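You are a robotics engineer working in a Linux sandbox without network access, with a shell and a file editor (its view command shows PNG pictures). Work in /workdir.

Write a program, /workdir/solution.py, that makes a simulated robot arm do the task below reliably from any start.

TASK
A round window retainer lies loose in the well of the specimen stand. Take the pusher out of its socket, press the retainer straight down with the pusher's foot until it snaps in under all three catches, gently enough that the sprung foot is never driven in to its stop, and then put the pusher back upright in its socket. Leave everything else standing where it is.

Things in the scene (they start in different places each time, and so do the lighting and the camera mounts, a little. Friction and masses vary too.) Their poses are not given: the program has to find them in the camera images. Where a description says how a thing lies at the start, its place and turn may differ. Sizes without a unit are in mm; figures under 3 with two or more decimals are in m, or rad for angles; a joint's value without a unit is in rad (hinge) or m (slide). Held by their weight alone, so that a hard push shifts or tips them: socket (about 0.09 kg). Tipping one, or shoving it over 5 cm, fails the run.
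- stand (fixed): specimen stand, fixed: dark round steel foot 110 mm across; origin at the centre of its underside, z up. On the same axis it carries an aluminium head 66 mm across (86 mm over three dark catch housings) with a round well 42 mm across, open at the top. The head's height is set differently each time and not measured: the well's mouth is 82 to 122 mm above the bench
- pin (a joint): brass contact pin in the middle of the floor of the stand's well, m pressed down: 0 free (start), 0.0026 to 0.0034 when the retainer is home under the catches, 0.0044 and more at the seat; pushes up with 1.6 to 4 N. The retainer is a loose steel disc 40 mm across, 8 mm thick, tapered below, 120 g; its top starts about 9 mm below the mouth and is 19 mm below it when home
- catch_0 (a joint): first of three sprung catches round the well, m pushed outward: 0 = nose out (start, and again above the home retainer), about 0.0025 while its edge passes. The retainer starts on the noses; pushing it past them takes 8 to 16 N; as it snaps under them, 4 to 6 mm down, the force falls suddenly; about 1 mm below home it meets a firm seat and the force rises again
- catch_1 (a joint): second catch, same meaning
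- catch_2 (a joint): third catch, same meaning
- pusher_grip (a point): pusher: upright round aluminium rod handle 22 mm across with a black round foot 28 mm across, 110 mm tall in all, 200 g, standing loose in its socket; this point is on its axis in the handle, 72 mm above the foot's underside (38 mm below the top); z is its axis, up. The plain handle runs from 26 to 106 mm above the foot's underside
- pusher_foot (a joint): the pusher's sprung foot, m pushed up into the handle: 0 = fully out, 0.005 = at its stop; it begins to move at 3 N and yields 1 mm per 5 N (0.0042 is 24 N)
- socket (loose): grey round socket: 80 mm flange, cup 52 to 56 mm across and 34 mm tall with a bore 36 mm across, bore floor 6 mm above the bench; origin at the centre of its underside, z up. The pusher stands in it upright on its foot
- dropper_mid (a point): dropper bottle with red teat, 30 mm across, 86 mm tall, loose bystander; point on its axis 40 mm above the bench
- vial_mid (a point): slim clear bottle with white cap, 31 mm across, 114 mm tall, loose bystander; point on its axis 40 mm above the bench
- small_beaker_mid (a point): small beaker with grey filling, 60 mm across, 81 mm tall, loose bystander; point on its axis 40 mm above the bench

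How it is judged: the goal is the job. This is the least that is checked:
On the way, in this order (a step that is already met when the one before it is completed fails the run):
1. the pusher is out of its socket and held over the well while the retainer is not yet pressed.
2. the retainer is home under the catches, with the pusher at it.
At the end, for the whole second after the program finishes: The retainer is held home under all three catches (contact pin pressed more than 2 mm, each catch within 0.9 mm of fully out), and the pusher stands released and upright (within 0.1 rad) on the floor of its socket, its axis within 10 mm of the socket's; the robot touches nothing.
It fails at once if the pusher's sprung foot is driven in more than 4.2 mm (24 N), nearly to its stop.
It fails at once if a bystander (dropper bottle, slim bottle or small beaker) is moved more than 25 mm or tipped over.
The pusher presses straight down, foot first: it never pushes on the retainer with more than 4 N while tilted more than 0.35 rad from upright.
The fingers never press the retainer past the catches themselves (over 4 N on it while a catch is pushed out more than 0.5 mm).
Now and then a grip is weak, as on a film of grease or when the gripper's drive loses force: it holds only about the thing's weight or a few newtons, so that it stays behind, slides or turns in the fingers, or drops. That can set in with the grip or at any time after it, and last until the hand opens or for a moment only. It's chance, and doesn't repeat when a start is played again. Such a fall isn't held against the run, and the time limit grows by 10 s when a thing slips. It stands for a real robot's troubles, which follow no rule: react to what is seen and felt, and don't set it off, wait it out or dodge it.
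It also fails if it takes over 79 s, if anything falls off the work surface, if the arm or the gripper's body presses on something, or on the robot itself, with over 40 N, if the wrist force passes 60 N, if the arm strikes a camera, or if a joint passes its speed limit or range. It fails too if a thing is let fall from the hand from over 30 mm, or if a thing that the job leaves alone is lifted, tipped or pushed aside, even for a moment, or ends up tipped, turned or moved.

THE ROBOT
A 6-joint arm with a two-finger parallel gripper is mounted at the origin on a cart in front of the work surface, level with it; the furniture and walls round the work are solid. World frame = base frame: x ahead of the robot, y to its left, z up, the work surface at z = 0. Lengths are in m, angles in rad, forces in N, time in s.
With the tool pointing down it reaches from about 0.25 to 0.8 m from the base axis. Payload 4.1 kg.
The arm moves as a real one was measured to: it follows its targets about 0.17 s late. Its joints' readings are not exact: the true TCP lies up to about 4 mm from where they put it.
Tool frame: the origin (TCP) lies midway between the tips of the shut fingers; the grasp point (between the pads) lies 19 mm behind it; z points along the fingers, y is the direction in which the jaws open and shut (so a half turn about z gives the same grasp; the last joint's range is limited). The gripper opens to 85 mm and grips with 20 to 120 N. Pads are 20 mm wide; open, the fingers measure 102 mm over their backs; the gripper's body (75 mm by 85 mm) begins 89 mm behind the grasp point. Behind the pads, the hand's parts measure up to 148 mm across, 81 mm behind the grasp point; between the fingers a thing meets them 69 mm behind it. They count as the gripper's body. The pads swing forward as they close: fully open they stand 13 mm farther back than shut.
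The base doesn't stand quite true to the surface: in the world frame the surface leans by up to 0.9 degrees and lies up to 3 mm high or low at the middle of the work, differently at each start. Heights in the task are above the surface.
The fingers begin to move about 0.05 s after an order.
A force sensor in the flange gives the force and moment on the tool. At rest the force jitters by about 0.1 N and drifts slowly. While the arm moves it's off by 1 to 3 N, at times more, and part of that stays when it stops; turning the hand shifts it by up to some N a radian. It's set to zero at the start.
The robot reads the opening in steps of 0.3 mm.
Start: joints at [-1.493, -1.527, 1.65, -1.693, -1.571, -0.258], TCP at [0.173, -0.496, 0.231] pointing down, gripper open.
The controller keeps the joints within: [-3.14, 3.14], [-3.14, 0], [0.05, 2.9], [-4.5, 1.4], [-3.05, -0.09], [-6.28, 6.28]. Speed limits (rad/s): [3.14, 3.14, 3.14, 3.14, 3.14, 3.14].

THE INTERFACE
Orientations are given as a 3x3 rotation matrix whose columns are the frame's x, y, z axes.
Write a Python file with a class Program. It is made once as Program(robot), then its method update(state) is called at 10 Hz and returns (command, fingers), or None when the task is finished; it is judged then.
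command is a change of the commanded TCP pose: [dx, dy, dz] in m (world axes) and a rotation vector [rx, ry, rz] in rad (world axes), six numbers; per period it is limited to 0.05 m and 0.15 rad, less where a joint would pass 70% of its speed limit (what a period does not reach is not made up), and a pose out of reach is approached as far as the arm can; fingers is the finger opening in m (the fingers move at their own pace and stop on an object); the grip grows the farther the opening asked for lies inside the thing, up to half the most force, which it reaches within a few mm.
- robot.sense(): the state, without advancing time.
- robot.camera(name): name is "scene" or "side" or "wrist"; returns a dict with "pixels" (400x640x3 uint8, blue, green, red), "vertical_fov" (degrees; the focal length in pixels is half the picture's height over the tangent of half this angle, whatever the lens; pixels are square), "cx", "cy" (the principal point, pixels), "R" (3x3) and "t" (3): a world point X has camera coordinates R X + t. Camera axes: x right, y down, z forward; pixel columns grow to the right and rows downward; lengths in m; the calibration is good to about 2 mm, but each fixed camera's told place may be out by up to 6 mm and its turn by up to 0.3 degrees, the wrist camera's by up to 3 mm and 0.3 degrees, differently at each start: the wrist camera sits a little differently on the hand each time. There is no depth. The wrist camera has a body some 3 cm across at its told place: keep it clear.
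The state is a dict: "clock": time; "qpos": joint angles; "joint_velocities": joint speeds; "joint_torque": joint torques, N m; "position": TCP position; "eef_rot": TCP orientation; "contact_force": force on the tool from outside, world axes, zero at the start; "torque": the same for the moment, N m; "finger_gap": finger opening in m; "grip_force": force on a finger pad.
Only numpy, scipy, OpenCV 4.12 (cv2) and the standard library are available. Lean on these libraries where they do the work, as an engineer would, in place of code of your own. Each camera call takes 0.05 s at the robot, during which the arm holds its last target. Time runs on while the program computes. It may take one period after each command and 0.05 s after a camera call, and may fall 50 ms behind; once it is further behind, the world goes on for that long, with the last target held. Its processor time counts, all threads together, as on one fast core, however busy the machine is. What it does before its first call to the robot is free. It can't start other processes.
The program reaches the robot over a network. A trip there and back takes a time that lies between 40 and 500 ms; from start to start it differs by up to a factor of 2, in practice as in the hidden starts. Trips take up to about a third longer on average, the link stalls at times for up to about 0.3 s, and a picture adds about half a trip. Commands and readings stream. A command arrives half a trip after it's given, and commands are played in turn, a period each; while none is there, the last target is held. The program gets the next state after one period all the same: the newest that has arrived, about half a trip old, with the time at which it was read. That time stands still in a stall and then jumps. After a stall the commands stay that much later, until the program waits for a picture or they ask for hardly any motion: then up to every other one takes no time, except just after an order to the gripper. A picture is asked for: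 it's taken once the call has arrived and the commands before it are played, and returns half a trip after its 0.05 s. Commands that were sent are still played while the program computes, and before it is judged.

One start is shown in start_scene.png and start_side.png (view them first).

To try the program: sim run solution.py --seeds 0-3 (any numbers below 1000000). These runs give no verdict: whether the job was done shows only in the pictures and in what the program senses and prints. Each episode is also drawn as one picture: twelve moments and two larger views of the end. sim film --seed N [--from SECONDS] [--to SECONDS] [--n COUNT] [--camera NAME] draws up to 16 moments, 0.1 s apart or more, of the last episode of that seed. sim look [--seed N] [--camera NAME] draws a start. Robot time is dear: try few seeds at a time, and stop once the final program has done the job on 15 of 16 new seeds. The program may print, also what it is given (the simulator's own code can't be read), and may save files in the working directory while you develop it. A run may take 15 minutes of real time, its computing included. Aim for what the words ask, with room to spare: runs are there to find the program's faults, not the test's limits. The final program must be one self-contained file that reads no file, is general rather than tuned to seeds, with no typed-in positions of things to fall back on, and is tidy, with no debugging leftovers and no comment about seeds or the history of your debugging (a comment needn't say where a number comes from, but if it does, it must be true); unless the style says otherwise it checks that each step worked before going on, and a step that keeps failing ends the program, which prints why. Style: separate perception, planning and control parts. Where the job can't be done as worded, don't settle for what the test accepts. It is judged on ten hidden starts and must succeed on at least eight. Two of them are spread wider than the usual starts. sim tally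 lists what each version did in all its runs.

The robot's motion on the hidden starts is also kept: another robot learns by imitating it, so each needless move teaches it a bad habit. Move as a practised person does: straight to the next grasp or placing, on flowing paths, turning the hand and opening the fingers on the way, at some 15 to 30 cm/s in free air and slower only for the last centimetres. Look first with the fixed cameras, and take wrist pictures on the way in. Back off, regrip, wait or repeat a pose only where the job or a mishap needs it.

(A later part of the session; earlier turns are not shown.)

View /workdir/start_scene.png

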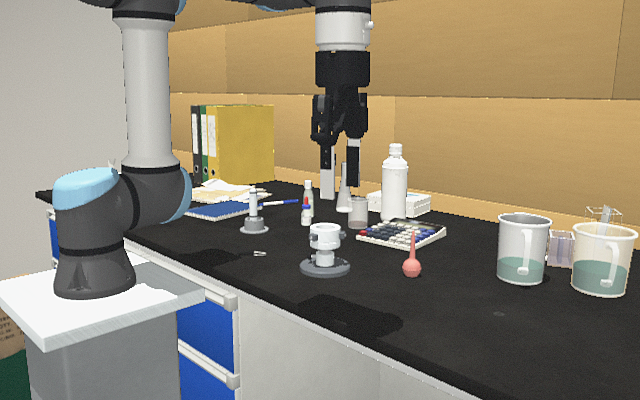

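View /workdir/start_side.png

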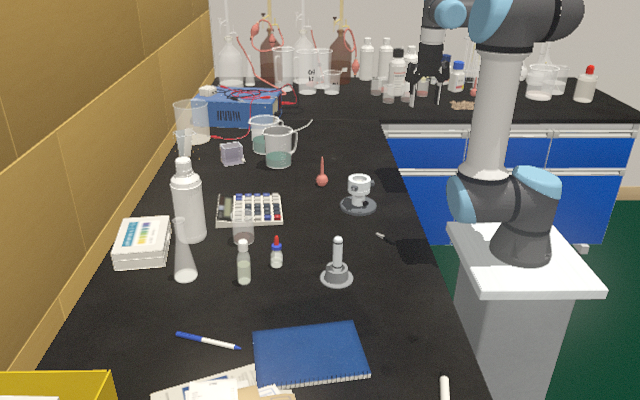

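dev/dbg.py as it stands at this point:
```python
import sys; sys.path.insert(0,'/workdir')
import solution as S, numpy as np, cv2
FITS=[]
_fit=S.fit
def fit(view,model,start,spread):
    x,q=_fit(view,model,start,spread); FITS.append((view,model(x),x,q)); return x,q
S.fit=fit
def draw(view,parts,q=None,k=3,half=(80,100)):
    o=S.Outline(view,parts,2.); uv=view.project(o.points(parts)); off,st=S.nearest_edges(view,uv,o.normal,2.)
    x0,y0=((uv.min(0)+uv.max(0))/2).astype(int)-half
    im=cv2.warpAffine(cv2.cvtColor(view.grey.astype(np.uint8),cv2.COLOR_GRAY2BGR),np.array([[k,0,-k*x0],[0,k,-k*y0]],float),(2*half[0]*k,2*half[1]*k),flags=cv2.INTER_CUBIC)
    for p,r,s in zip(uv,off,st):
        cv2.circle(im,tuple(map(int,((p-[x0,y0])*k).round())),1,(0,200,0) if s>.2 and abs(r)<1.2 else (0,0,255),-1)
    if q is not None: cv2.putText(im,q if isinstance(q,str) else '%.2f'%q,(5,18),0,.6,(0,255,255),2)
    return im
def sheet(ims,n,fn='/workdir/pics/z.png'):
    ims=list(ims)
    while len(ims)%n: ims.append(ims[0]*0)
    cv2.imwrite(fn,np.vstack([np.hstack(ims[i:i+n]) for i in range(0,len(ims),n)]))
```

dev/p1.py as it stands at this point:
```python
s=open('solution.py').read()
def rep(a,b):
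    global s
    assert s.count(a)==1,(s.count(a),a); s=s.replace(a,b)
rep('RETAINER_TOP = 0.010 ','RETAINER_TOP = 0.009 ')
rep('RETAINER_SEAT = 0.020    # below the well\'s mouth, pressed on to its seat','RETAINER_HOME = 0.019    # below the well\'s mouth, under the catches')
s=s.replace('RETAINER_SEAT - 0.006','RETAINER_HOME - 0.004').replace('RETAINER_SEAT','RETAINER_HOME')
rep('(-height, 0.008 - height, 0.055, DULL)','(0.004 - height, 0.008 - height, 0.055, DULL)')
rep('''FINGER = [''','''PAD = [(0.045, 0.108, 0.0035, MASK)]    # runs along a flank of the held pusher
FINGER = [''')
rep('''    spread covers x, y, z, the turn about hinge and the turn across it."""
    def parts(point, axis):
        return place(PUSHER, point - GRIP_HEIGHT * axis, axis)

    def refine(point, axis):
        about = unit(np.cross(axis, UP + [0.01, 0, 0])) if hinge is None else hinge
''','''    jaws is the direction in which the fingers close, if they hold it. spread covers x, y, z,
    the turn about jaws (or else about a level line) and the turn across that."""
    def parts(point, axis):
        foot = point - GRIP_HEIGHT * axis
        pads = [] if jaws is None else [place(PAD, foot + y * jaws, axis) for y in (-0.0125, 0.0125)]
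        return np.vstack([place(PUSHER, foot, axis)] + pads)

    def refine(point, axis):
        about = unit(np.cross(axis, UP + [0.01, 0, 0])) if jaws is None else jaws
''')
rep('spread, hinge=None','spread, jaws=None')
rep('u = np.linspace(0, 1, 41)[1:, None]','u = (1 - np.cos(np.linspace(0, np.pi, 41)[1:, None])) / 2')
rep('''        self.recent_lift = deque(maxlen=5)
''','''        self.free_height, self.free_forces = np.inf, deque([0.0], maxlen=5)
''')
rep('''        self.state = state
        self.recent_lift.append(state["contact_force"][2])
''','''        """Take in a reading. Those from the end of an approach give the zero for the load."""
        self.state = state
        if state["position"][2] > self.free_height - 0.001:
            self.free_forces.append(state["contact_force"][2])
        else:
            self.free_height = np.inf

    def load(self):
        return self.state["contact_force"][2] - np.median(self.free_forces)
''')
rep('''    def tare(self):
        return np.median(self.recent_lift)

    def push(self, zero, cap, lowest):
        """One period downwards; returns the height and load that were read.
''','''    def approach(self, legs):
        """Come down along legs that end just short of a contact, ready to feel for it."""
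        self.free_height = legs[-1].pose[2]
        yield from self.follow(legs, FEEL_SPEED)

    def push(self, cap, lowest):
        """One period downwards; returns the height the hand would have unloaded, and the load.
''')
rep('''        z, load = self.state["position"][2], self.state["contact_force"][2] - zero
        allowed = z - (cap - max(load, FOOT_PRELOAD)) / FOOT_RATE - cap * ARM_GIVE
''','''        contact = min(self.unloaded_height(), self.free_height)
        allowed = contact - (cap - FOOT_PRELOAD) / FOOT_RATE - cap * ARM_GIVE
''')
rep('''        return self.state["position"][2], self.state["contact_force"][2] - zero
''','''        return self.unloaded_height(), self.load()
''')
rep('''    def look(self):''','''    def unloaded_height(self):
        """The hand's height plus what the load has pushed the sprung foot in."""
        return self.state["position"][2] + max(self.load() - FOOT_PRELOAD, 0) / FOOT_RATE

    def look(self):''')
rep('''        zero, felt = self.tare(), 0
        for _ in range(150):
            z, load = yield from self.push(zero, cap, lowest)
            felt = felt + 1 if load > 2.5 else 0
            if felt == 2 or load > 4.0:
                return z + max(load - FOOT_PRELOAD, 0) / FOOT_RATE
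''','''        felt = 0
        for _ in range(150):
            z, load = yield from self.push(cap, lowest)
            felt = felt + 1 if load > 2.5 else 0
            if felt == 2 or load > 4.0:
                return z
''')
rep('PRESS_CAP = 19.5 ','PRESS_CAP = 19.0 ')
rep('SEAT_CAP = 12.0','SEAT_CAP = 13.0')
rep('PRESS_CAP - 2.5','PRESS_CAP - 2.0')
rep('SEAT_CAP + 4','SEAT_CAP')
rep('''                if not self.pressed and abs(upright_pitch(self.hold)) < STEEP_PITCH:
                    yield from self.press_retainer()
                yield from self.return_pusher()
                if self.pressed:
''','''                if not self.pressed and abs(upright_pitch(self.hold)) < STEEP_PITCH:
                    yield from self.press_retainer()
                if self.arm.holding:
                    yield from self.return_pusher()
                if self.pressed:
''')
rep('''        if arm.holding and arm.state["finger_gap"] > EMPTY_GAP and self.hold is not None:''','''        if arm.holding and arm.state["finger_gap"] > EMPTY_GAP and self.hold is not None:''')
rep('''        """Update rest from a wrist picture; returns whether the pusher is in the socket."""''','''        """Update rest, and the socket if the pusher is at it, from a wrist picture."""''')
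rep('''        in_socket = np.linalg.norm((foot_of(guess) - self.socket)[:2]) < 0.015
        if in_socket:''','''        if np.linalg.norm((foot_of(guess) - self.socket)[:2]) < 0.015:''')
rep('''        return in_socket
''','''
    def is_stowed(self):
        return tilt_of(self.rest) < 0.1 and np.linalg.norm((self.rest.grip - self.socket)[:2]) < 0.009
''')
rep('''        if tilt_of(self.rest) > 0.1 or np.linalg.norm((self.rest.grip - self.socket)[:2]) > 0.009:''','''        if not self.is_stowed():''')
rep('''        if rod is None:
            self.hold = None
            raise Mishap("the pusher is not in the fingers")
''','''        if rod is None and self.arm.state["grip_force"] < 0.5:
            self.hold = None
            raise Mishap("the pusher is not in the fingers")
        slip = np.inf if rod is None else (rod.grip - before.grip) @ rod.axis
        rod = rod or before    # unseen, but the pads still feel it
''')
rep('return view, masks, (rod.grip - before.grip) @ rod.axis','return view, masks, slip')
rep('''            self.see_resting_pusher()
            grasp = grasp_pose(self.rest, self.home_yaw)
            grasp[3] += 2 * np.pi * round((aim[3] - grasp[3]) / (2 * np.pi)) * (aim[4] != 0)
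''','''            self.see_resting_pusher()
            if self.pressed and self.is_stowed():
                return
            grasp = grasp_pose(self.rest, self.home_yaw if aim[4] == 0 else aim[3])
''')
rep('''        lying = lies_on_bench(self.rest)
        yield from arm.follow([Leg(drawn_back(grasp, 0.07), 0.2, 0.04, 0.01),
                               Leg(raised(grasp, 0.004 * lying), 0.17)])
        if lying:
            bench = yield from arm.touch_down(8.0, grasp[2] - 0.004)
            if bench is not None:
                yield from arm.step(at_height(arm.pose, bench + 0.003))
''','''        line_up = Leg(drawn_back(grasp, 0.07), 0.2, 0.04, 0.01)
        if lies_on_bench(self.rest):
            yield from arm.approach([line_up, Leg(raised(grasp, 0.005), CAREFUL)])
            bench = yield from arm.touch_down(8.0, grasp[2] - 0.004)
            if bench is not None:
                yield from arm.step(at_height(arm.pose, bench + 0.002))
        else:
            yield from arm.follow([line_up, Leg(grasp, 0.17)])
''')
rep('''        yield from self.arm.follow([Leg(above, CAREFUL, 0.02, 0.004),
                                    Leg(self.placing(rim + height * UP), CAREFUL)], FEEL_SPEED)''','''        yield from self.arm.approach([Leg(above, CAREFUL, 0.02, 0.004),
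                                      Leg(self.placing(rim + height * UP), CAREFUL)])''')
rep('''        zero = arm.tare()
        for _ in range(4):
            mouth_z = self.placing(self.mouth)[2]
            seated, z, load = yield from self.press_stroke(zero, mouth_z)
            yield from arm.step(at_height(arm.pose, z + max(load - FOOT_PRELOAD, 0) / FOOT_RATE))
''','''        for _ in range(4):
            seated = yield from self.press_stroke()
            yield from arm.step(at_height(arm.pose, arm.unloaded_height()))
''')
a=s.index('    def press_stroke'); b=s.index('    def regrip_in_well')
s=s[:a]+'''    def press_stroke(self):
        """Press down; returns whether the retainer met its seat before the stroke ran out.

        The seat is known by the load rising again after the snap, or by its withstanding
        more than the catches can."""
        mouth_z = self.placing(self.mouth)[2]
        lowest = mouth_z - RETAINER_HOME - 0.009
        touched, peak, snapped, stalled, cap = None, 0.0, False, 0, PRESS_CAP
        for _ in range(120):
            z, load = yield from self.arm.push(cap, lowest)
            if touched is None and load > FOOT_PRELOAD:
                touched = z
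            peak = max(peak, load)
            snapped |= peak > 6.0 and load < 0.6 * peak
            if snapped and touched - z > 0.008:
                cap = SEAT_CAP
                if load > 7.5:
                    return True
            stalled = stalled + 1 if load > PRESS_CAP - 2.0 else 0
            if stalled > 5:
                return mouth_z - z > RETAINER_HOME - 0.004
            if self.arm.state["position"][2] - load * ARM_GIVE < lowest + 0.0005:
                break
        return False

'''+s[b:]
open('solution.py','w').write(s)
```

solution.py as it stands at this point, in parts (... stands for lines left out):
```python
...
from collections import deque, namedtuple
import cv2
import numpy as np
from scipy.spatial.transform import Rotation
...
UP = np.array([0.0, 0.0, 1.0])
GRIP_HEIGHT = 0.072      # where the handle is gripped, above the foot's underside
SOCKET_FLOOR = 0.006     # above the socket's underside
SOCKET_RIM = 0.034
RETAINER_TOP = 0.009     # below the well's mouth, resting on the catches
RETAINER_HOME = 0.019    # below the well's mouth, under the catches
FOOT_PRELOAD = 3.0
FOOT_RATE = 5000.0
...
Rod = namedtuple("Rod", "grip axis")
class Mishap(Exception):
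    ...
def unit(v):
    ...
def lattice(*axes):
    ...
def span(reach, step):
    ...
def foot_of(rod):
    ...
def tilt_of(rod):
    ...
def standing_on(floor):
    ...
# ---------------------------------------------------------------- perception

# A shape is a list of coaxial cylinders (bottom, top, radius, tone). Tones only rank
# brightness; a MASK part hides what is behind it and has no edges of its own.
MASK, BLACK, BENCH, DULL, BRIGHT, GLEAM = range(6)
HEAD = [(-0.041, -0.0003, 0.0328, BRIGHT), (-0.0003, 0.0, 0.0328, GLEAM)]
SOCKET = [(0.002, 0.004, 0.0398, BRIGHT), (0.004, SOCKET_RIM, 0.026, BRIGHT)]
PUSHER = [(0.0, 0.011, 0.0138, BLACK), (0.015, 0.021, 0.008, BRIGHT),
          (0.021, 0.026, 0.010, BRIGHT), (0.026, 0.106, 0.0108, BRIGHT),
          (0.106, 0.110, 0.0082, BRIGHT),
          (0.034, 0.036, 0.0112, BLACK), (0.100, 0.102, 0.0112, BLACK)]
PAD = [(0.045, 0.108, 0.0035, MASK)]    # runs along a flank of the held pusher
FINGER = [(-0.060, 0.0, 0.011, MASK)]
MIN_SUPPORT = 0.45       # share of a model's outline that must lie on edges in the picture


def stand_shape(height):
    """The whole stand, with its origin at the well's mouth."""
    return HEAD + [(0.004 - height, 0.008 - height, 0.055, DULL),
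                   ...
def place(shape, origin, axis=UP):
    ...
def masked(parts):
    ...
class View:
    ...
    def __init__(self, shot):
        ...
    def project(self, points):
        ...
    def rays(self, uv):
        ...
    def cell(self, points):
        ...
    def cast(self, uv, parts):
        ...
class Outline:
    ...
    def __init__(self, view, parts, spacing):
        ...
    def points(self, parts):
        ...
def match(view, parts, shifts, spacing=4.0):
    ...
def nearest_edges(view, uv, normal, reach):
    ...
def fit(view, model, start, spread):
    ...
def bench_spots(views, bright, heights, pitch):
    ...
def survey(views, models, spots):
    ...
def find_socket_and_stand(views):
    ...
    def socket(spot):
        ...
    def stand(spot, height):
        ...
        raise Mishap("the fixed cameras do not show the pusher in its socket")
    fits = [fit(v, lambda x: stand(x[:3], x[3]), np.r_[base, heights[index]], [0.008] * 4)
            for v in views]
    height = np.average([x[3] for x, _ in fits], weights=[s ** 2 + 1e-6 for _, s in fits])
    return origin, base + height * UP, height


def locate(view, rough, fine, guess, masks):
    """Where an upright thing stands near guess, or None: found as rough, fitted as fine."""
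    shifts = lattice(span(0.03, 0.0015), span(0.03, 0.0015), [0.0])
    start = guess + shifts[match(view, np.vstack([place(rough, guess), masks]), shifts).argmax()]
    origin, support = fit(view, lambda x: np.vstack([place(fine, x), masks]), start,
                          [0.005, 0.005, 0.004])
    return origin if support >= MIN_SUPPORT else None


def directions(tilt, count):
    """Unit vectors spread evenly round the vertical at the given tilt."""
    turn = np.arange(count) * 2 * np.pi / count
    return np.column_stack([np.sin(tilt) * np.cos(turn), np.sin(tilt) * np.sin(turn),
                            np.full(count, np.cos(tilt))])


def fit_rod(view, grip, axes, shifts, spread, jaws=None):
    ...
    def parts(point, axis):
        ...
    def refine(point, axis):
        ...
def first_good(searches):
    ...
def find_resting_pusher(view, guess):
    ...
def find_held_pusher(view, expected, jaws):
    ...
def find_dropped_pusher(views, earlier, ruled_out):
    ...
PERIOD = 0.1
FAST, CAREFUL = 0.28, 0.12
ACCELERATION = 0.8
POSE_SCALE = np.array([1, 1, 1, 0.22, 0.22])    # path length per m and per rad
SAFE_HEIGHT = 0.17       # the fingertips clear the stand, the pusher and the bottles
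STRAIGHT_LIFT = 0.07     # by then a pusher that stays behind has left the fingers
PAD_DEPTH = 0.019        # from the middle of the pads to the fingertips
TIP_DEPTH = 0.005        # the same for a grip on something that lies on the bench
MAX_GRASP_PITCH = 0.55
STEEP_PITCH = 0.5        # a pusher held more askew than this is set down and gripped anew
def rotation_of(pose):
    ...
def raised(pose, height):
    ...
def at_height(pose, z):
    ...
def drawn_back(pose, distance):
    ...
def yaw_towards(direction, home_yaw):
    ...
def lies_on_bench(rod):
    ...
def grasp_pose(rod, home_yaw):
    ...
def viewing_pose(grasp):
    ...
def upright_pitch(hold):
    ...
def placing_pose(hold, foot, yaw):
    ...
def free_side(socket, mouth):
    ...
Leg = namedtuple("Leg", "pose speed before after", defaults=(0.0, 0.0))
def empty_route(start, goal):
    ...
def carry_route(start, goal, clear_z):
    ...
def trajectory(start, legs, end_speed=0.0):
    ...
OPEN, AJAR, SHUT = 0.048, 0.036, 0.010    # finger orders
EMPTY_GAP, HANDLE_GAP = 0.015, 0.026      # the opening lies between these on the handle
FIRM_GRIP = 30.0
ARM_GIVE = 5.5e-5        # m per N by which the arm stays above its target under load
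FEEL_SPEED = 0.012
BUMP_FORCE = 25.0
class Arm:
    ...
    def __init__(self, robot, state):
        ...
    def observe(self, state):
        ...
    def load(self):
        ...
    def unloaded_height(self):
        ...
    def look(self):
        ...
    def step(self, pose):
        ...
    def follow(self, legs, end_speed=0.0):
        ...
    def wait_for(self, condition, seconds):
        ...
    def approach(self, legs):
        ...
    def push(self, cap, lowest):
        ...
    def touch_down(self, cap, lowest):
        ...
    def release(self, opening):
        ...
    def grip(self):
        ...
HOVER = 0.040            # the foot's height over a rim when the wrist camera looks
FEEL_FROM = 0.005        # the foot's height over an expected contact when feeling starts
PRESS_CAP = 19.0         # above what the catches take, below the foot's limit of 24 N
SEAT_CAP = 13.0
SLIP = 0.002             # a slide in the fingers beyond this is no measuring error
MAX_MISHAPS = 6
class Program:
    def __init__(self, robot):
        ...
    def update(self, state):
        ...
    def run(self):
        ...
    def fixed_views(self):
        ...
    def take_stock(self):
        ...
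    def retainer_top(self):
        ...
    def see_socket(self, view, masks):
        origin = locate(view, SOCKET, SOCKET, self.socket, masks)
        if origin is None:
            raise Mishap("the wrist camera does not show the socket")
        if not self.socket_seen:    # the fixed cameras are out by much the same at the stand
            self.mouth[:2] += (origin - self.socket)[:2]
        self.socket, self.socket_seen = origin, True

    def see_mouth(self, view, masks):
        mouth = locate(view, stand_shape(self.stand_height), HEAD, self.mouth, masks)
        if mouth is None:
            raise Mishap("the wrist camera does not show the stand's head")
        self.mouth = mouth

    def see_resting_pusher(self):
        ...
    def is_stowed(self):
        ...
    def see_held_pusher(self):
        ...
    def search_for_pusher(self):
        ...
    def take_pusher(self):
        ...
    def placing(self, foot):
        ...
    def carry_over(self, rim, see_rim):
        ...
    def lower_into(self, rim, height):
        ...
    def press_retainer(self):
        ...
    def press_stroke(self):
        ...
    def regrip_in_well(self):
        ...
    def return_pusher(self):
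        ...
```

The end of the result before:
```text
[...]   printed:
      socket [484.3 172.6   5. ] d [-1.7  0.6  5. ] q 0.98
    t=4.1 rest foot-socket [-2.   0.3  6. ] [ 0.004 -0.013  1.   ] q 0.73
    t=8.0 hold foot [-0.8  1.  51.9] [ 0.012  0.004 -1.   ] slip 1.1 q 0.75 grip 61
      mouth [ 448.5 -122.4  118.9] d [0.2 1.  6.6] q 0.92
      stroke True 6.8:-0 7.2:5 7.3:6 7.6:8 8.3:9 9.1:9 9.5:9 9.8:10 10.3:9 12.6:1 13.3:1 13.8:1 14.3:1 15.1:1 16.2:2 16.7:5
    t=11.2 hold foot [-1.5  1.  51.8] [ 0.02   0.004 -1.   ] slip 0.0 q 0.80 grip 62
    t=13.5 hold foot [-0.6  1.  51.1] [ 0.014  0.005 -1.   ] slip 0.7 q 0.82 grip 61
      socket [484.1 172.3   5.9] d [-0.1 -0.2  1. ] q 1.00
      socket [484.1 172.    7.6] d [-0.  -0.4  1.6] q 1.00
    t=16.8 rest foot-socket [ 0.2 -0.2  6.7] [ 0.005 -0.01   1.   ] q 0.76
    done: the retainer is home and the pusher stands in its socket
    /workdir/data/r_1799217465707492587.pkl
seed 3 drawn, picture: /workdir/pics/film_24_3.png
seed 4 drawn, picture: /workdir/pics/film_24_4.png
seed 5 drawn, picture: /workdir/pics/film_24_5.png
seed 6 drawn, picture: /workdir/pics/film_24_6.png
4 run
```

```bash
cd /workdir; cat > dev/t5.py <<'E'
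from dbg import *
import pickle,glob,sys
ims=[]
for fn in sorted(glob.glob('data/r_*'))[-int(sys.argv[1]):]:
    log,pics,fits=pickle.load(open(fn,'rb'))
    n,c,t,k=pics[4]; v=S.View(c)
    ims+= [draw(v,fits[k][1],fits[k][3],4,(60,90)),draw(v,fits[k+1][1],fits[k+1][3],4,(60,90))]
sheet(ims,4)
log,pics,fits=pickle.load(open(fn,'rb'))
p0=None
for st,p,w,f,l in log:
    if p0 is not None: print('%.2f %s v=%.0f'%(st['clock'],w,np.linalg.norm(st['position']-p0[0])/(st['clock']-p0[1]+1e-9)*1e3),(st['position']*1e3).round(0),'%.1f %.1f'%(st['contact_force'][2],st['finger_gap']*1e3))
    p0=st['position'],st['clock']
E
python3 dev/t5.py 4
```

View /workdir/pics/z.png

```text
1.23 take_pusher/follow v=0 [ 173. -496.  231.] -0.2 85.3
1.32 take_pusher/follow v=0 [ 173. -496.  231.] 0.1 85.3
1.42 take_pusher/follow v=2 [ 173. -496.  231.] 0.1 81.8
1.52 take_pusher/follow v=21 [ 174. -494.  231.] 0.4 67.0
1.62 take_pusher/follow v=72 [ 177. -487.  231.] -0.1 50.9
1.72 take_pusher/follow v=139 [ 183. -475.  231.] -0.6 48.0
1.82 take_pusher/follow v=203 [ 192. -457.  230.] -0.5 48.0
1.92 take_pusher/follow v=247 [ 202. -434.  230.] -0.1 48.0
2.02 take_pusher/follow v=265 [ 215. -409.  229.] -0.1 48.0
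2.12 take_pusher/follow v=271 [ 225. -386.  229.] -0.6 48.0
2.22 take_pusher/follow v=273 [ 237. -361.  228.] -1.0 48.0
2.33 take_pusher/follow v=274 [ 250. -335.  227.] -0.5 48.0
2.42 take_pusher/follow v=274 [ 260. -312.  227.] -0.6 48.0
2.52 take_pusher/follow v=274 [ 273. -285.  226.] 1.1 48.0
2.62 take_pusher/follow v=273 [ 283. -262.  225.] 1.3 48.0
2.72 take_pusher/follow v=273 [ 295. -238.  225.] -0.7 48.0
2.82 take_pusher/follow v=273 [ 307. -213.  224.] 1.2 48.0
2.92 take_pusher/follow v=273 [ 319. -186.  223.] -1.3 48.0
3.02 take_pusher/follow v=273 [ 330. -164.  223.] -0.4 48.0
3.12 take_pusher/follow v=273 [ 342. -139.  222.] 0.7 48.0
3.22 take_pusher/follow v=273 [ 353. -114.  221.] 1.3 48.0
3.33 take_pusher/follow v=273 [366. -87. 221.] 1.1 48.0
3.42 take_pusher/follow v=273 [376. -65. 220.] 1.2 48.0
3.52 take_pusher/follow v=273 [388. -40. 220.] -1.5 48.0
3.62 take_pusher/follow v=273 [399. -15. 219.] 0.3 48.0
3.72 take_pusher/follow v=273 [411.   9. 218.] -0.1 48.0
3.83 take_pusher/follow v=273 [424.  36. 218.] -0.1 48.0
3.92 take_pusher/follow v=273 [435.  61. 216.] -1.1 48.0
4.02 take_pusher/follow v=273 [446.  84. 214.] -0.1 48.0
4.12 take_pusher/follow v=273 [458. 110. 211.] -0.8 48.0
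4.58 take_pusher/follow v=164 [485. 171. 176.] 0.7 48.0
4.69 take_pusher/follow v=14 [486. 172. 174.] 0.4 48.0
4.78 take_pusher/follow v=5 [486. 172. 174.] 0.8 48.0
4.89 take_pusher/follow v=21 [486. 172. 172.] 0.6 48.0
4.99 take_pusher/follow v=67 [486. 172. 165.] 0.9 48.0
5.09 take_pusher/follow v=125 [485. 172. 153.] 0.5 48.0
5.18 take_pusher/follow v=159 [484. 172. 138.] -0.5 48.0
5.28 take_pusher/follow v=164 [483. 172. 122.] 0.0 48.0
5.38 take_pusher v=160 [483. 172. 106.] -0.0 48.0
5.49 take_pusher/grip/wait_for v=155 [483. 172.  89.] 0.9 48.0
5.58 take_pusher/grip/wait_for v=129 [483. 172.  77.] 0.1 48.0
5.68 take_pusher/grip/wait_for v=80 [482. 172.  69.] 0.2 48.0
5.78 take_pusher/grip/wait_for v=34 [482. 172.  66.] 0.0 44.4
5.88 take_pusher/grip/wait_for v=12 [483. 172.  64.] -0.1 29.6
5.98 press_retainer/carry_over/follow v=3 [483. 172.  64.] 3.0 19.6
6.08 press_retainer/carry_over/follow v=1 [483. 172.  64.] 3.4 19.6
6.19 press_retainer/carry_over/follow v=0 [483. 172.  64.] 3.2 19.6
6.29 press_retainer/carry_over/follow v=2 [483. 172.  64.] 2.3 19.6
6.38 press_retainer/carry_over/follow v=18 [482. 172.  66.] -2.7 19.6
6.48 press_retainer/carry_over/follow v=66 [482. 172.  73.] -3.9 19.6
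6.58 press_retainer/carry_over/follow v=130 [482. 172.  86.] -3.3 19.6
6.69 press_retainer/carry_over/follow v=180 [483. 172. 105.] -2.4 19.6
6.79 press_retainer/carry_over/follow v=202 [483. 172. 125.] -0.9 19.6
6.88 press_retainer/carry_over/follow v=208 [483. 170. 144.] -2.2 19.6
6.99 press_retainer/carry_over/follow v=207 [482. 165. 166.] -1.1 19.6
7.08 press_retainer/carry_over/follow v=204 [481. 155. 182.] -1.0 19.6
7.18 press_retainer/carry_over/follow v=202 [479. 140. 196.] -1.3 19.6
7.28 press_retainer/carry_over/follow v=204 [477. 122. 204.] -1.0 19.6
7.38 press_retainer/carry_over/follow v=219 [475. 101. 209.] -1.1 19.6
7.49 press_retainer/carry_over/follow v=246 [472.  74. 211.] -2.4 19.6
7.58 press_retainer/carry_over/follow v=262 [469.  51. 213.] -1.9 19.6
7.68 press_retainer/carry_over/follow v=267 [466.  24. 215.] -2.2 19.6
7.78 press_retainer/carry_over/follow v=269 [463.  -3. 217.] -1.7 19.6
7.88 press_retainer/carry_over/follow v=269 [460. -29. 219.] -0.5 19.6
7.98 press_retainer/lower_into/approach/follow v=269 [457. -56. 220.] -2.0 19.6
8.45 press_retainer/lower_into/approach/follow v=146 [ 448. -122.  206.] -1.7 19.6
8.55 press_retainer/lower_into/approach/follow v=11 [ 448. -123.  205.] -1.6 19.6
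8.66 press_retainer/lower_into/approach/follow v=4 [ 448. -123.  205.] -1.0 19.6
8.76 press_retainer/lower_into/approach/follow v=21 [ 448. -123.  203.] -0.3 19.6
8.85 press_retainer/press_stroke/press_stroke/push v=58 [ 449. -123.  198.] -0.3 19.6
8.95 press_retainer/press_stroke/press_stroke/push v=89 [ 449. -123.  189.] -1.3 19.6
9.05 press_retainer/press_stroke/press_stroke/push v=97 [ 449. -123.  179.] -1.8 19.6
9.16 press_retainer/press_stroke/press_stroke/push v=72 [ 449. -123.  171.] -1.9 19.6
9.25 press_retainer/press_stroke/press_stroke/push v=38 [ 450. -123.  168.] -1.8 19.6
9.36 press_retainer/press_stroke/press_stroke/push v=21 [ 450. -123.  165.] -2.1 19.6
9.46 press_retainer/press_stroke/press_stroke/push v=14 [ 450. -123.  164.] -1.8 19.6
9.55 press_retainer/press_stroke/press_stroke/push v=8 [ 450. -123.  163.] 3.0 19.6
9.65 press_retainer/press_stroke/press_stroke/push v=4 [ 450. -123.  163.] 4.2 19.6
9.76 press_retainer/press_stroke/press_stroke/push v=6 [ 450. -123.  162.] 6.2 19.6
9.85 press_retainer/press_stroke/press_stroke/push v=9 [ 450. -123.  161.] 6.8 19.6
9.96 press_retainer/press_stroke/press_stroke/push v=8 [ 450. -123.  161.] 7.4 19.6
10.05 press_retainer/press_stroke/press_stroke/push v=5 [ 450. -123.  160.] 7.6 19.6
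10.16 press_retainer/press_stroke/press_stroke/push v=4 [ 450. -123.  160.] 8.1 19.6
10.25 press_retainer/press_stroke/press_stroke/push v=5 [ 450. -123.  159.] 7.6 19.6
10.35 press_retainer/press_stroke/press_stroke/push v=11 [ 450. -123.  158.] -0.3 19.6
10.45 press_retainer/press_stroke/press_stroke/push v=7 [ 450. -123.  157.] -0.3 19.6
10.55 press_retainer/press_stroke/press_stroke/push v=4 [ 450. -123.  157.] -0.3 19.6
10.65 press_retainer/press_stroke/press_stroke/push v=5 [ 450. -123.  157.] -0.7 19.6
10.75 press_retainer/press_stroke/press_stroke/push v=9 [ 450. -123.  156.] -0.7 19.6
10.85 press_retainer/press_stroke/press_stroke/push v=10 [ 450. -123.  155.] 0.7 19.6
10.95 press_retainer/press_stroke/press_stroke/push v=10 [ 450. -123.  154.] 3.5 19.6
11.05 press_retainer v=6 [ 450. -123.  153.] 6.5 19.6
11.15 return_pusher/carry_over/follow v=6 [ 450. -123.  152.] 8.6 19.6
11.62 return_pusher/carry_over/follow v=3 [ 450. -123.  154.] 1.2 19.6
11.72 return_pusher/carry_over/follow v=1 [ 450. -123.  154.] 0.3 19.6
11.82 return_pusher/carry_over/follow v=2 [ 450. -123.  154.] -0.6 19.6
11.92 return_pusher/carry_over/follow v=20 [ 449. -123.  156.] -2.5 19.6
12.02 return_pusher/carry_over/follow v=70 [ 449. -123.  163.] -2.8 19.6
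12.12 return_pusher/carry_over/follow v=140 [ 450. -123.  178.] -2.6 19.6
12.22 return_pusher/carry_over/follow v=186 [ 450. -123.  195.] -1.9 19.6
12.32 return_pusher/carry_over/follow v=189 [ 450. -122.  216.] -1.0 19.6
12.43 return_pusher/carry_over/follow v=158 [ 451. -117.  231.] -1.0 19.6
12.52 return_pusher/carry_over/follow v=160 [ 452. -105.  239.] -1.9 19.6
12.62 return_pusher/carry_over/follow v=188 [455. -87. 244.] -1.0 19.6
12.72 return_pusher/carry_over/follow v=208 [457. -66. 244.] -1.8 19.6
12.82 return_pusher/carry_over/follow v=237 [460. -43. 242.] -1.4 19.6
12.92 return_pusher/carry_over/follow v=261 [463. -17. 238.] -1.2 19.6
13.02 return_pusher/carry_over/follow v=272 [467.  10. 234.] -2.9 19.6
13.12 return_pusher/carry_over/follow v=276 [470.  37. 230.] -1.5 19.6
13.22 return_pusher/carry_over/follow v=277 [473.  64. 226.] -2.1 19.6
13.32 return_pusher/carry_over/follow v=277 [477.  91. 222.] -2.7 19.6
13.43 return_pusher/carry_over/follow v=274 [480. 120. 215.] -1.6 19.6
13.53 return_pusher/lower_into/approach/follow v=263 [483. 142. 202.] -1.3 19.6
14.00 return_pusher/lower_into/approach/follow v=158 [486. 171. 132.] -2.7 19.6
14.09 return_pusher/lower_into/approach/follow v=13 [486. 171. 131.] -2.0 19.6
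14.19 return_pusher/lower_into/approach/follow v=5 [486. 171. 131.] -1.5 19.6
14.29 return_pusher/lower_into/approach/follow v=20 [486. 172. 129.] -0.5 19.6
14.40 return_pusher/lower_into/approach/follow v=61 [486. 172. 122.] -1.1 19.6
14.49 return_pusher/lower_into/approach/follow v=94 [486. 172. 114.] -0.4 19.6
14.60 return_pusher/touch_down/push v=106 [485. 172. 102.] -1.4 19.6
14.69 return_pusher/touch_down/push v=111 [485. 172.  92.] -1.3 19.6
14.79 return_pusher/touch_down/push v=107 [485. 172.  81.] -1.9 19.6
14.89 return_pusher/touch_down/push v=79 [485. 172.  73.] -1.6 19.6
14.99 return_pusher/touch_down/push v=42 [485. 172.  69.] -1.6 19.6
15.10 return_pusher/touch_down/push v=22 [485. 172.  67.] -1.7 19.6
15.19 return_pusher/touch_down/push v=11 [485. 172.  66.] -1.7 19.6
15.29 return_pusher/touch_down/push v=4 [485. 172.  65.] -1.2 19.6
15.39 return_pusher/touch_down/push v=2 [485. 172.  65.] -1.4 19.6
15.49 return_pusher/touch_down/push v=6 [485. 172.  65.] -1.7 19.6
15.60 return_pusher v=7 [485. 172.  64.] 4.6 19.6
15.70 return_pusher/release v=5 [485. 172.  63.] 7.5 19.6
15.80 return_pusher/release/wait_for v=3 [485. 172.  63.] 8.8 19.6
15.90 return_pusher/release/wait_for v=2 [485. 172.  63.] 8.9 19.6
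15.99 return_pusher/release/wait_for v=8 [485. 172.  64.] 0.1 23.2
16.10 return_pusher/follow v=6 [485. 172.  64.] 0.1 39.3
16.19 return_pusher/follow v=3 [485. 172.  64.] 0.3 48.0
16.30 return_pusher/follow v=1 [485. 172.  65.] 0.1 48.0
16.40 return_pusher/follow v=2 [485. 172.  65.] 0.0 48.0
16.49 return_pusher/follow v=22 [485. 172.  67.] -0.9 48.0
16.59 return_pusher/follow v=71 [485. 172.  74.] -2.0 48.0
16.69 return_pusher/follow v=137 [485. 172.  88.] -1.6 48.0
16.79  v=185 [486. 172. 106.] -0.5 48.0
```

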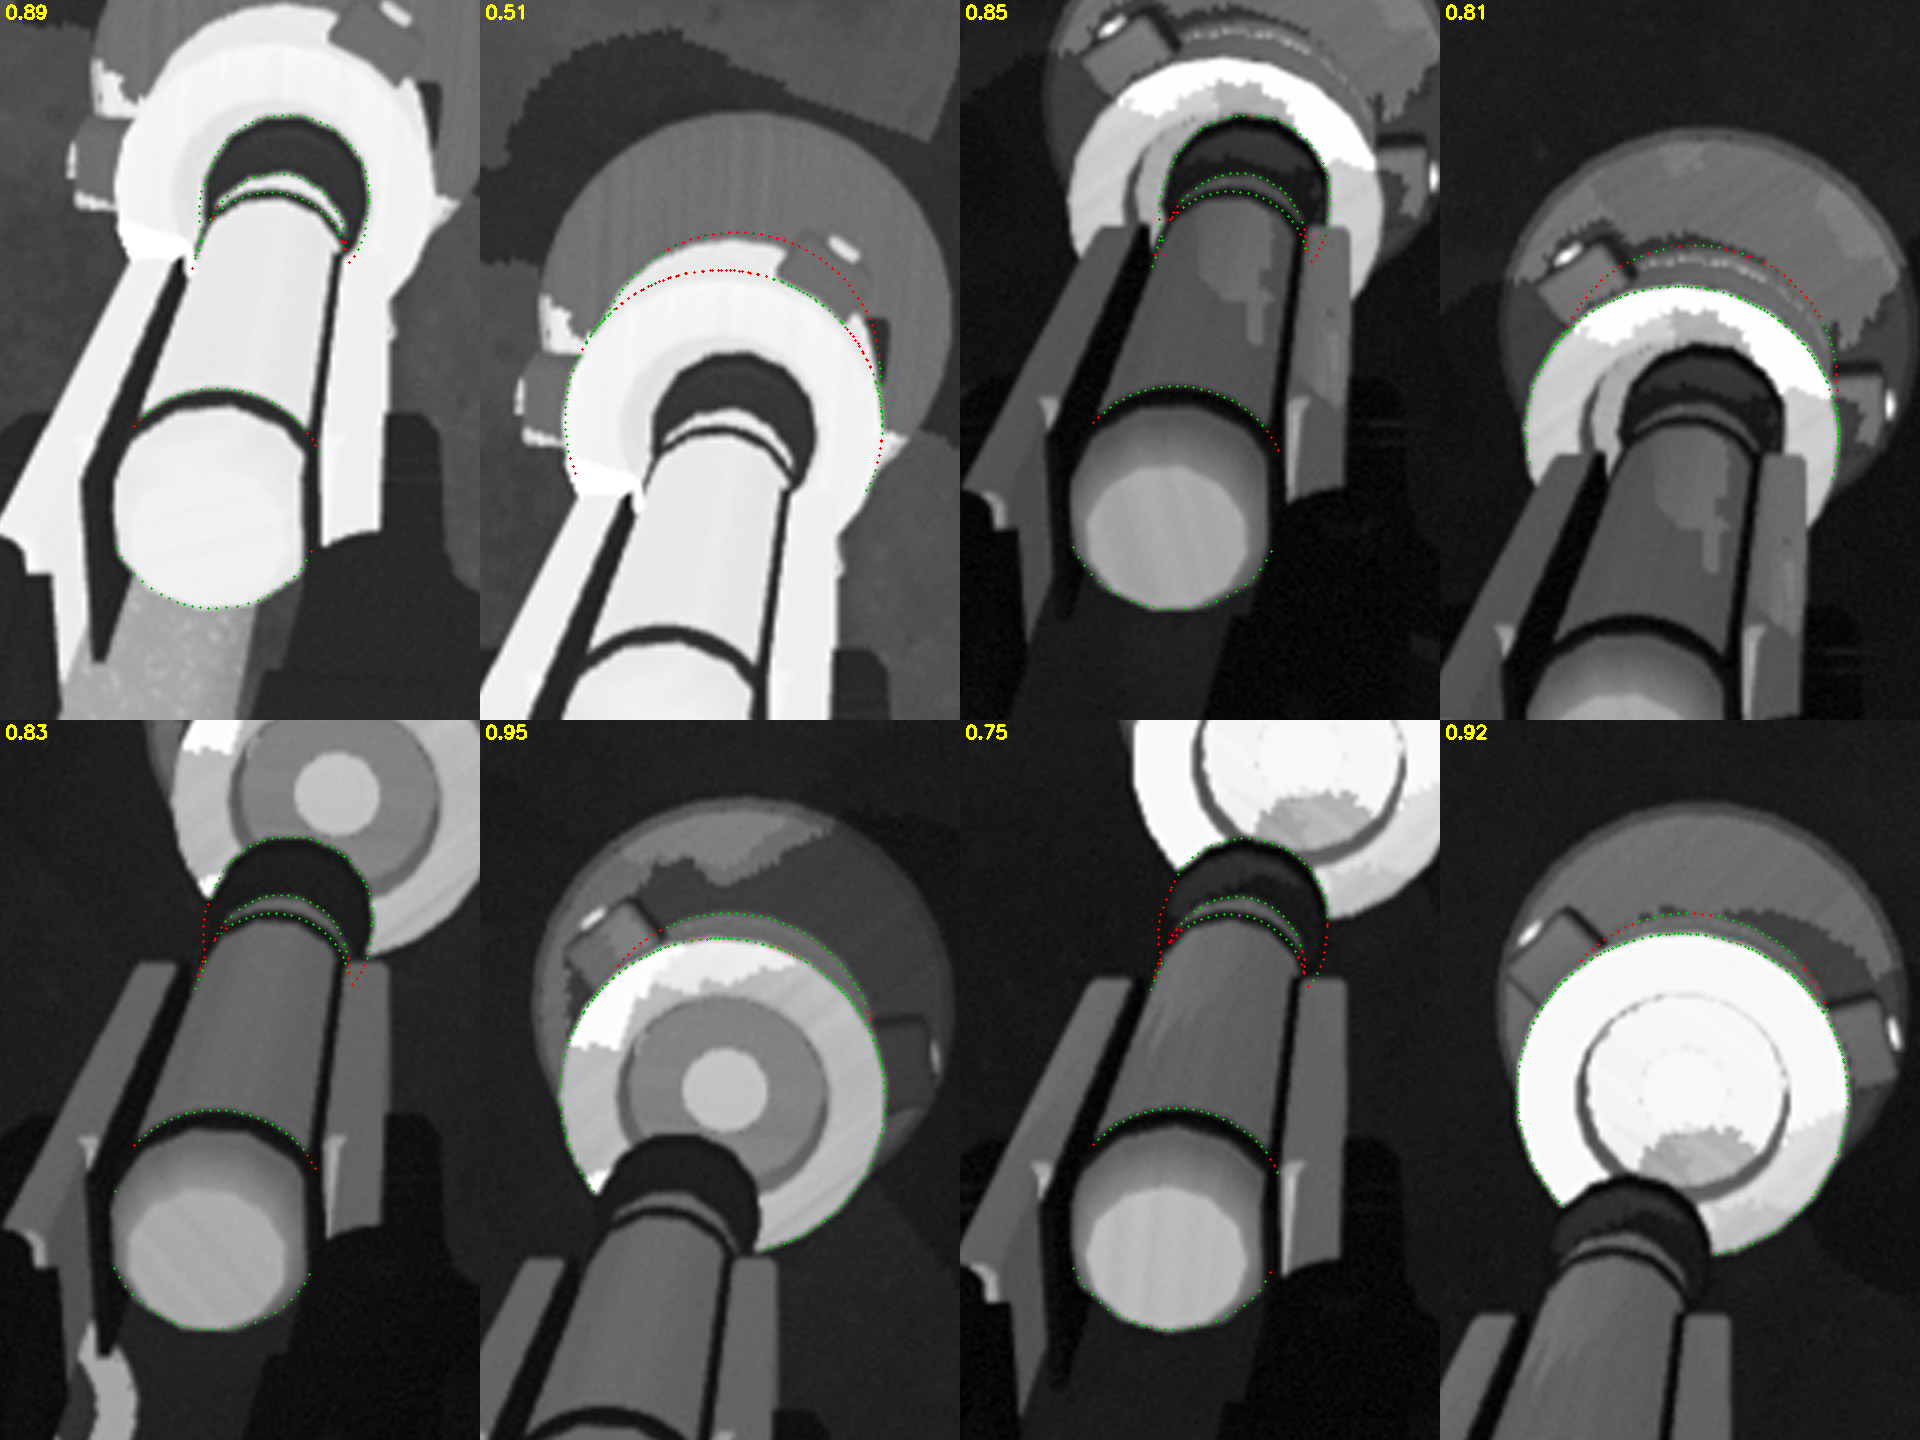

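```bash
cd /workdir; cat > dev/p2.py <<'E'
exec(open('dev/p1.py').read().split("rep('RETAINER_TOP")[0])
a=s.index('PUSHER = ['); b=s.index('PAD = [')
s=s[:a]+'''PUSHER = [(0.0, 0.011, 0.0138, BLACK), (0.015, 0.021, 0.008, BRIGHT),
          (0.021, 0.026, 0.010, BRIGHT), (0.026, 0.034, 0.0108, BRIGHT),
          (0.034, 0.036, 0.0111, BLACK), (0.036, 0.100, 0.0108, BRIGHT),
          (0.100, 0.102, 0.0111, BLACK), (0.102, 0.106, 0.0108, BRIGHT),
          (0.106, 0.110, 0.0082, BRIGHT)]
'''+s[b:]
a=s.index('def locate('); b=s.index('def directions')
s=s[:a]+'''def locate(view, model, guess, spread):
    """Fit a thing that stands within some 3 cm of guess; returns its origin, or None.

    The model's parameters are its origin, then deviations from its nominal form."""
    start = np.r_[guess, np.zeros(len(spread) - 3)]
    shifts = lattice(span(0.03, 0.0015), span(0.03, 0.0015), [0.0])
    start[:3] += shifts[match(view, model(start), shifts).argmax()]
    x, support = fit(view, model, start, spread)
    return x[:3] if support >= MIN_SUPPORT else None


def find_socket(view, guess, masks):
    return locate(view, lambda x: np.vstack([place(SOCKET, x), masks]), guess, [0.005] * 3)


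def find_mouth(view, guess, height, masks):
    def stand(x):
        return np.vstack([place(stand_shape(height + x[3]), x[:3], unit(np.r_[x[4:], 1])), masks])

    return locate(view, stand, guess, [0.005, 0.005, 0.005, 0.003, 0.006, 0.006])


'''+s[b:]
rep('locate(view, SOCKET, SOCKET, self.socket, masks)','find_socket(view, self.socket, masks)')
rep('locate(view, stand_shape(self.stand_height), HEAD, self.mouth, masks)','find_mouth(view, self.mouth, self.stand_height, masks)')
open('solution.py','w').write(s)
E
python3 dev/p2.py
cat > dev/t6.py <<'E'
from dbg import *
import pickle,glob,sys
np.set_printoptions(precision=1,suppress=True,linewidth=200)
exec(sys.argv[1] if len(sys.argv)>1 else '')
ims=[];E=[]
for fn in sorted(glob.glob('data/v0_*'))+sorted(glob.glob('data/r_*')):
    d=pickle.load(open(fn,'rb')); log,pics=d[:2]; v0='v0' in fn
    if not v0 and len(pics)!=8: continue
    iw,i1,i2=(2,0,1) if v0 else (0,1,2); ih,ib=(5,7) if v0 else (4,5)
    o,m,h=S.find_socket_and_stand([S.View(pics[i1][1]),S.View(pics[i2][1])])
    st=log[0][0]; v=S.View(pics[iw][1]); R=st['eef_rot']; mount=v.R@R, v.R@st['position']+v.t
    pr=[l[0] for l in log if 'press_stroke' in l[2] or l[2]=='press']; f=np.array([s['contact_force'][2] for s in pr]); z=np.array([s['position'][2] for s in pr])
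    k=np.argmax(f>2.5); f0=np.median(f[max(0,k-6):k-1]); zc=z[k]+(f[k]-f0-3)/5000
    out=[]
    for i in (ih,ib):
        v=S.View(pics[i][1]); R=v.R.T@mount[0]; p=v.R.T@(mount[1]-v.t)
        rod=S.find_held_pusher(v,S.Rod(p-.019*R[:,2],-R[:,2]),R[:,1]); q=FITS[-1][3]
        if i==ih: ims.append(draw(v,FITS[-1][1],q,2,(60,90)))
        masks=S.masked(np.vstack([S.place(S.FINGER,p+y*R[:,1],R[:,2]) for y in (-.014,.014)]+[S.place(S.PUSHER,S.foot_of(rod),rod.axis)]))
        x=S.find_mouth(v,m,h,masks); out.append((x,S.foot_of(rod),p,q,FITS[-1][3],rod.axis@R,FITS[-1][2][3:]))
        if i==ih: ims.append(draw(v,FITS[-1][1],FITS[-1][3],2,(60,90)))
    a,b=out; depth=a[0][2]-(zc+a[1][2]-a[2][2]); E.append(depth)
    print('depth %.1f'%(depth*1e3),'hover-seat',(a[0]-b[0])*1e3,'foot-mouth at seat',(b[1]-b[0])*1e3,'q %.2f %.2f'%a[3:5],'axis',a[5][:2]*1e3,'h %.0f'%(h*1e3),a[6]*1e3)
print(np.mean(E)*1e3,np.std(E)*1e3)
sheet(ims[:32],8)
E
python3 dev/t6.py
```

View /workdir/pics/z.png

```text
depth 9.9 hover-seat [ 0.1 -0.4  0.4] foot-mouth at seat [ -0.3   1.1 -21.4] q 0.82 0.85 axis [6.  7.4] h 78 [ 3.  -5.3 -1.4]
depth 7.8 hover-seat [ 0.1  0.3 -1.4] foot-mouth at seat [  1.6   1.9 -21. ] q 0.76 0.90 axis [9.9 0.2] h 102 [0.4 7.9 1.3]
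depth 6.7 hover-seat [-0.4 -0.5 -1.2] foot-mouth at seat [ -0.5  -1.4 -20.4] q 0.70 0.96 axis [17.2  2.7] h 83 [ 2.9 -3.6 -0.7]
depth 6.0 hover-seat [ 0.5 -0.7 -2.1] foot-mouth at seat [  0.4  -1.1 -18.8] q 0.83 0.70 axis [3.8 9.4] h 98 [  1.2 -16.5 -11.2]
depth 7.3 hover-seat [ 0.2  0.6 -3.1] foot-mouth at seat [  0.5   1.5 -23. ] q 0.76 0.88 axis [5.7 3. ] h 87 [ 0.6 -1.7 -4. ]
depth 6.7 hover-seat [ 0.  -0.2 -0.8] foot-mouth at seat [ -0.    0.4 -19.9] q 0.73 0.97 axis [8.1 2.4] h 96 [2.5 6.4 7.5]
depth 7.3 hover-seat [-0.1 -0.4 -0.3] foot-mouth at seat [ -0.1   0.4 -20. ] q 0.70 0.93 axis [11.8  4.1] h 112 [2.  7.  1.4]
7.384983191805857 1.1488705913145072
```

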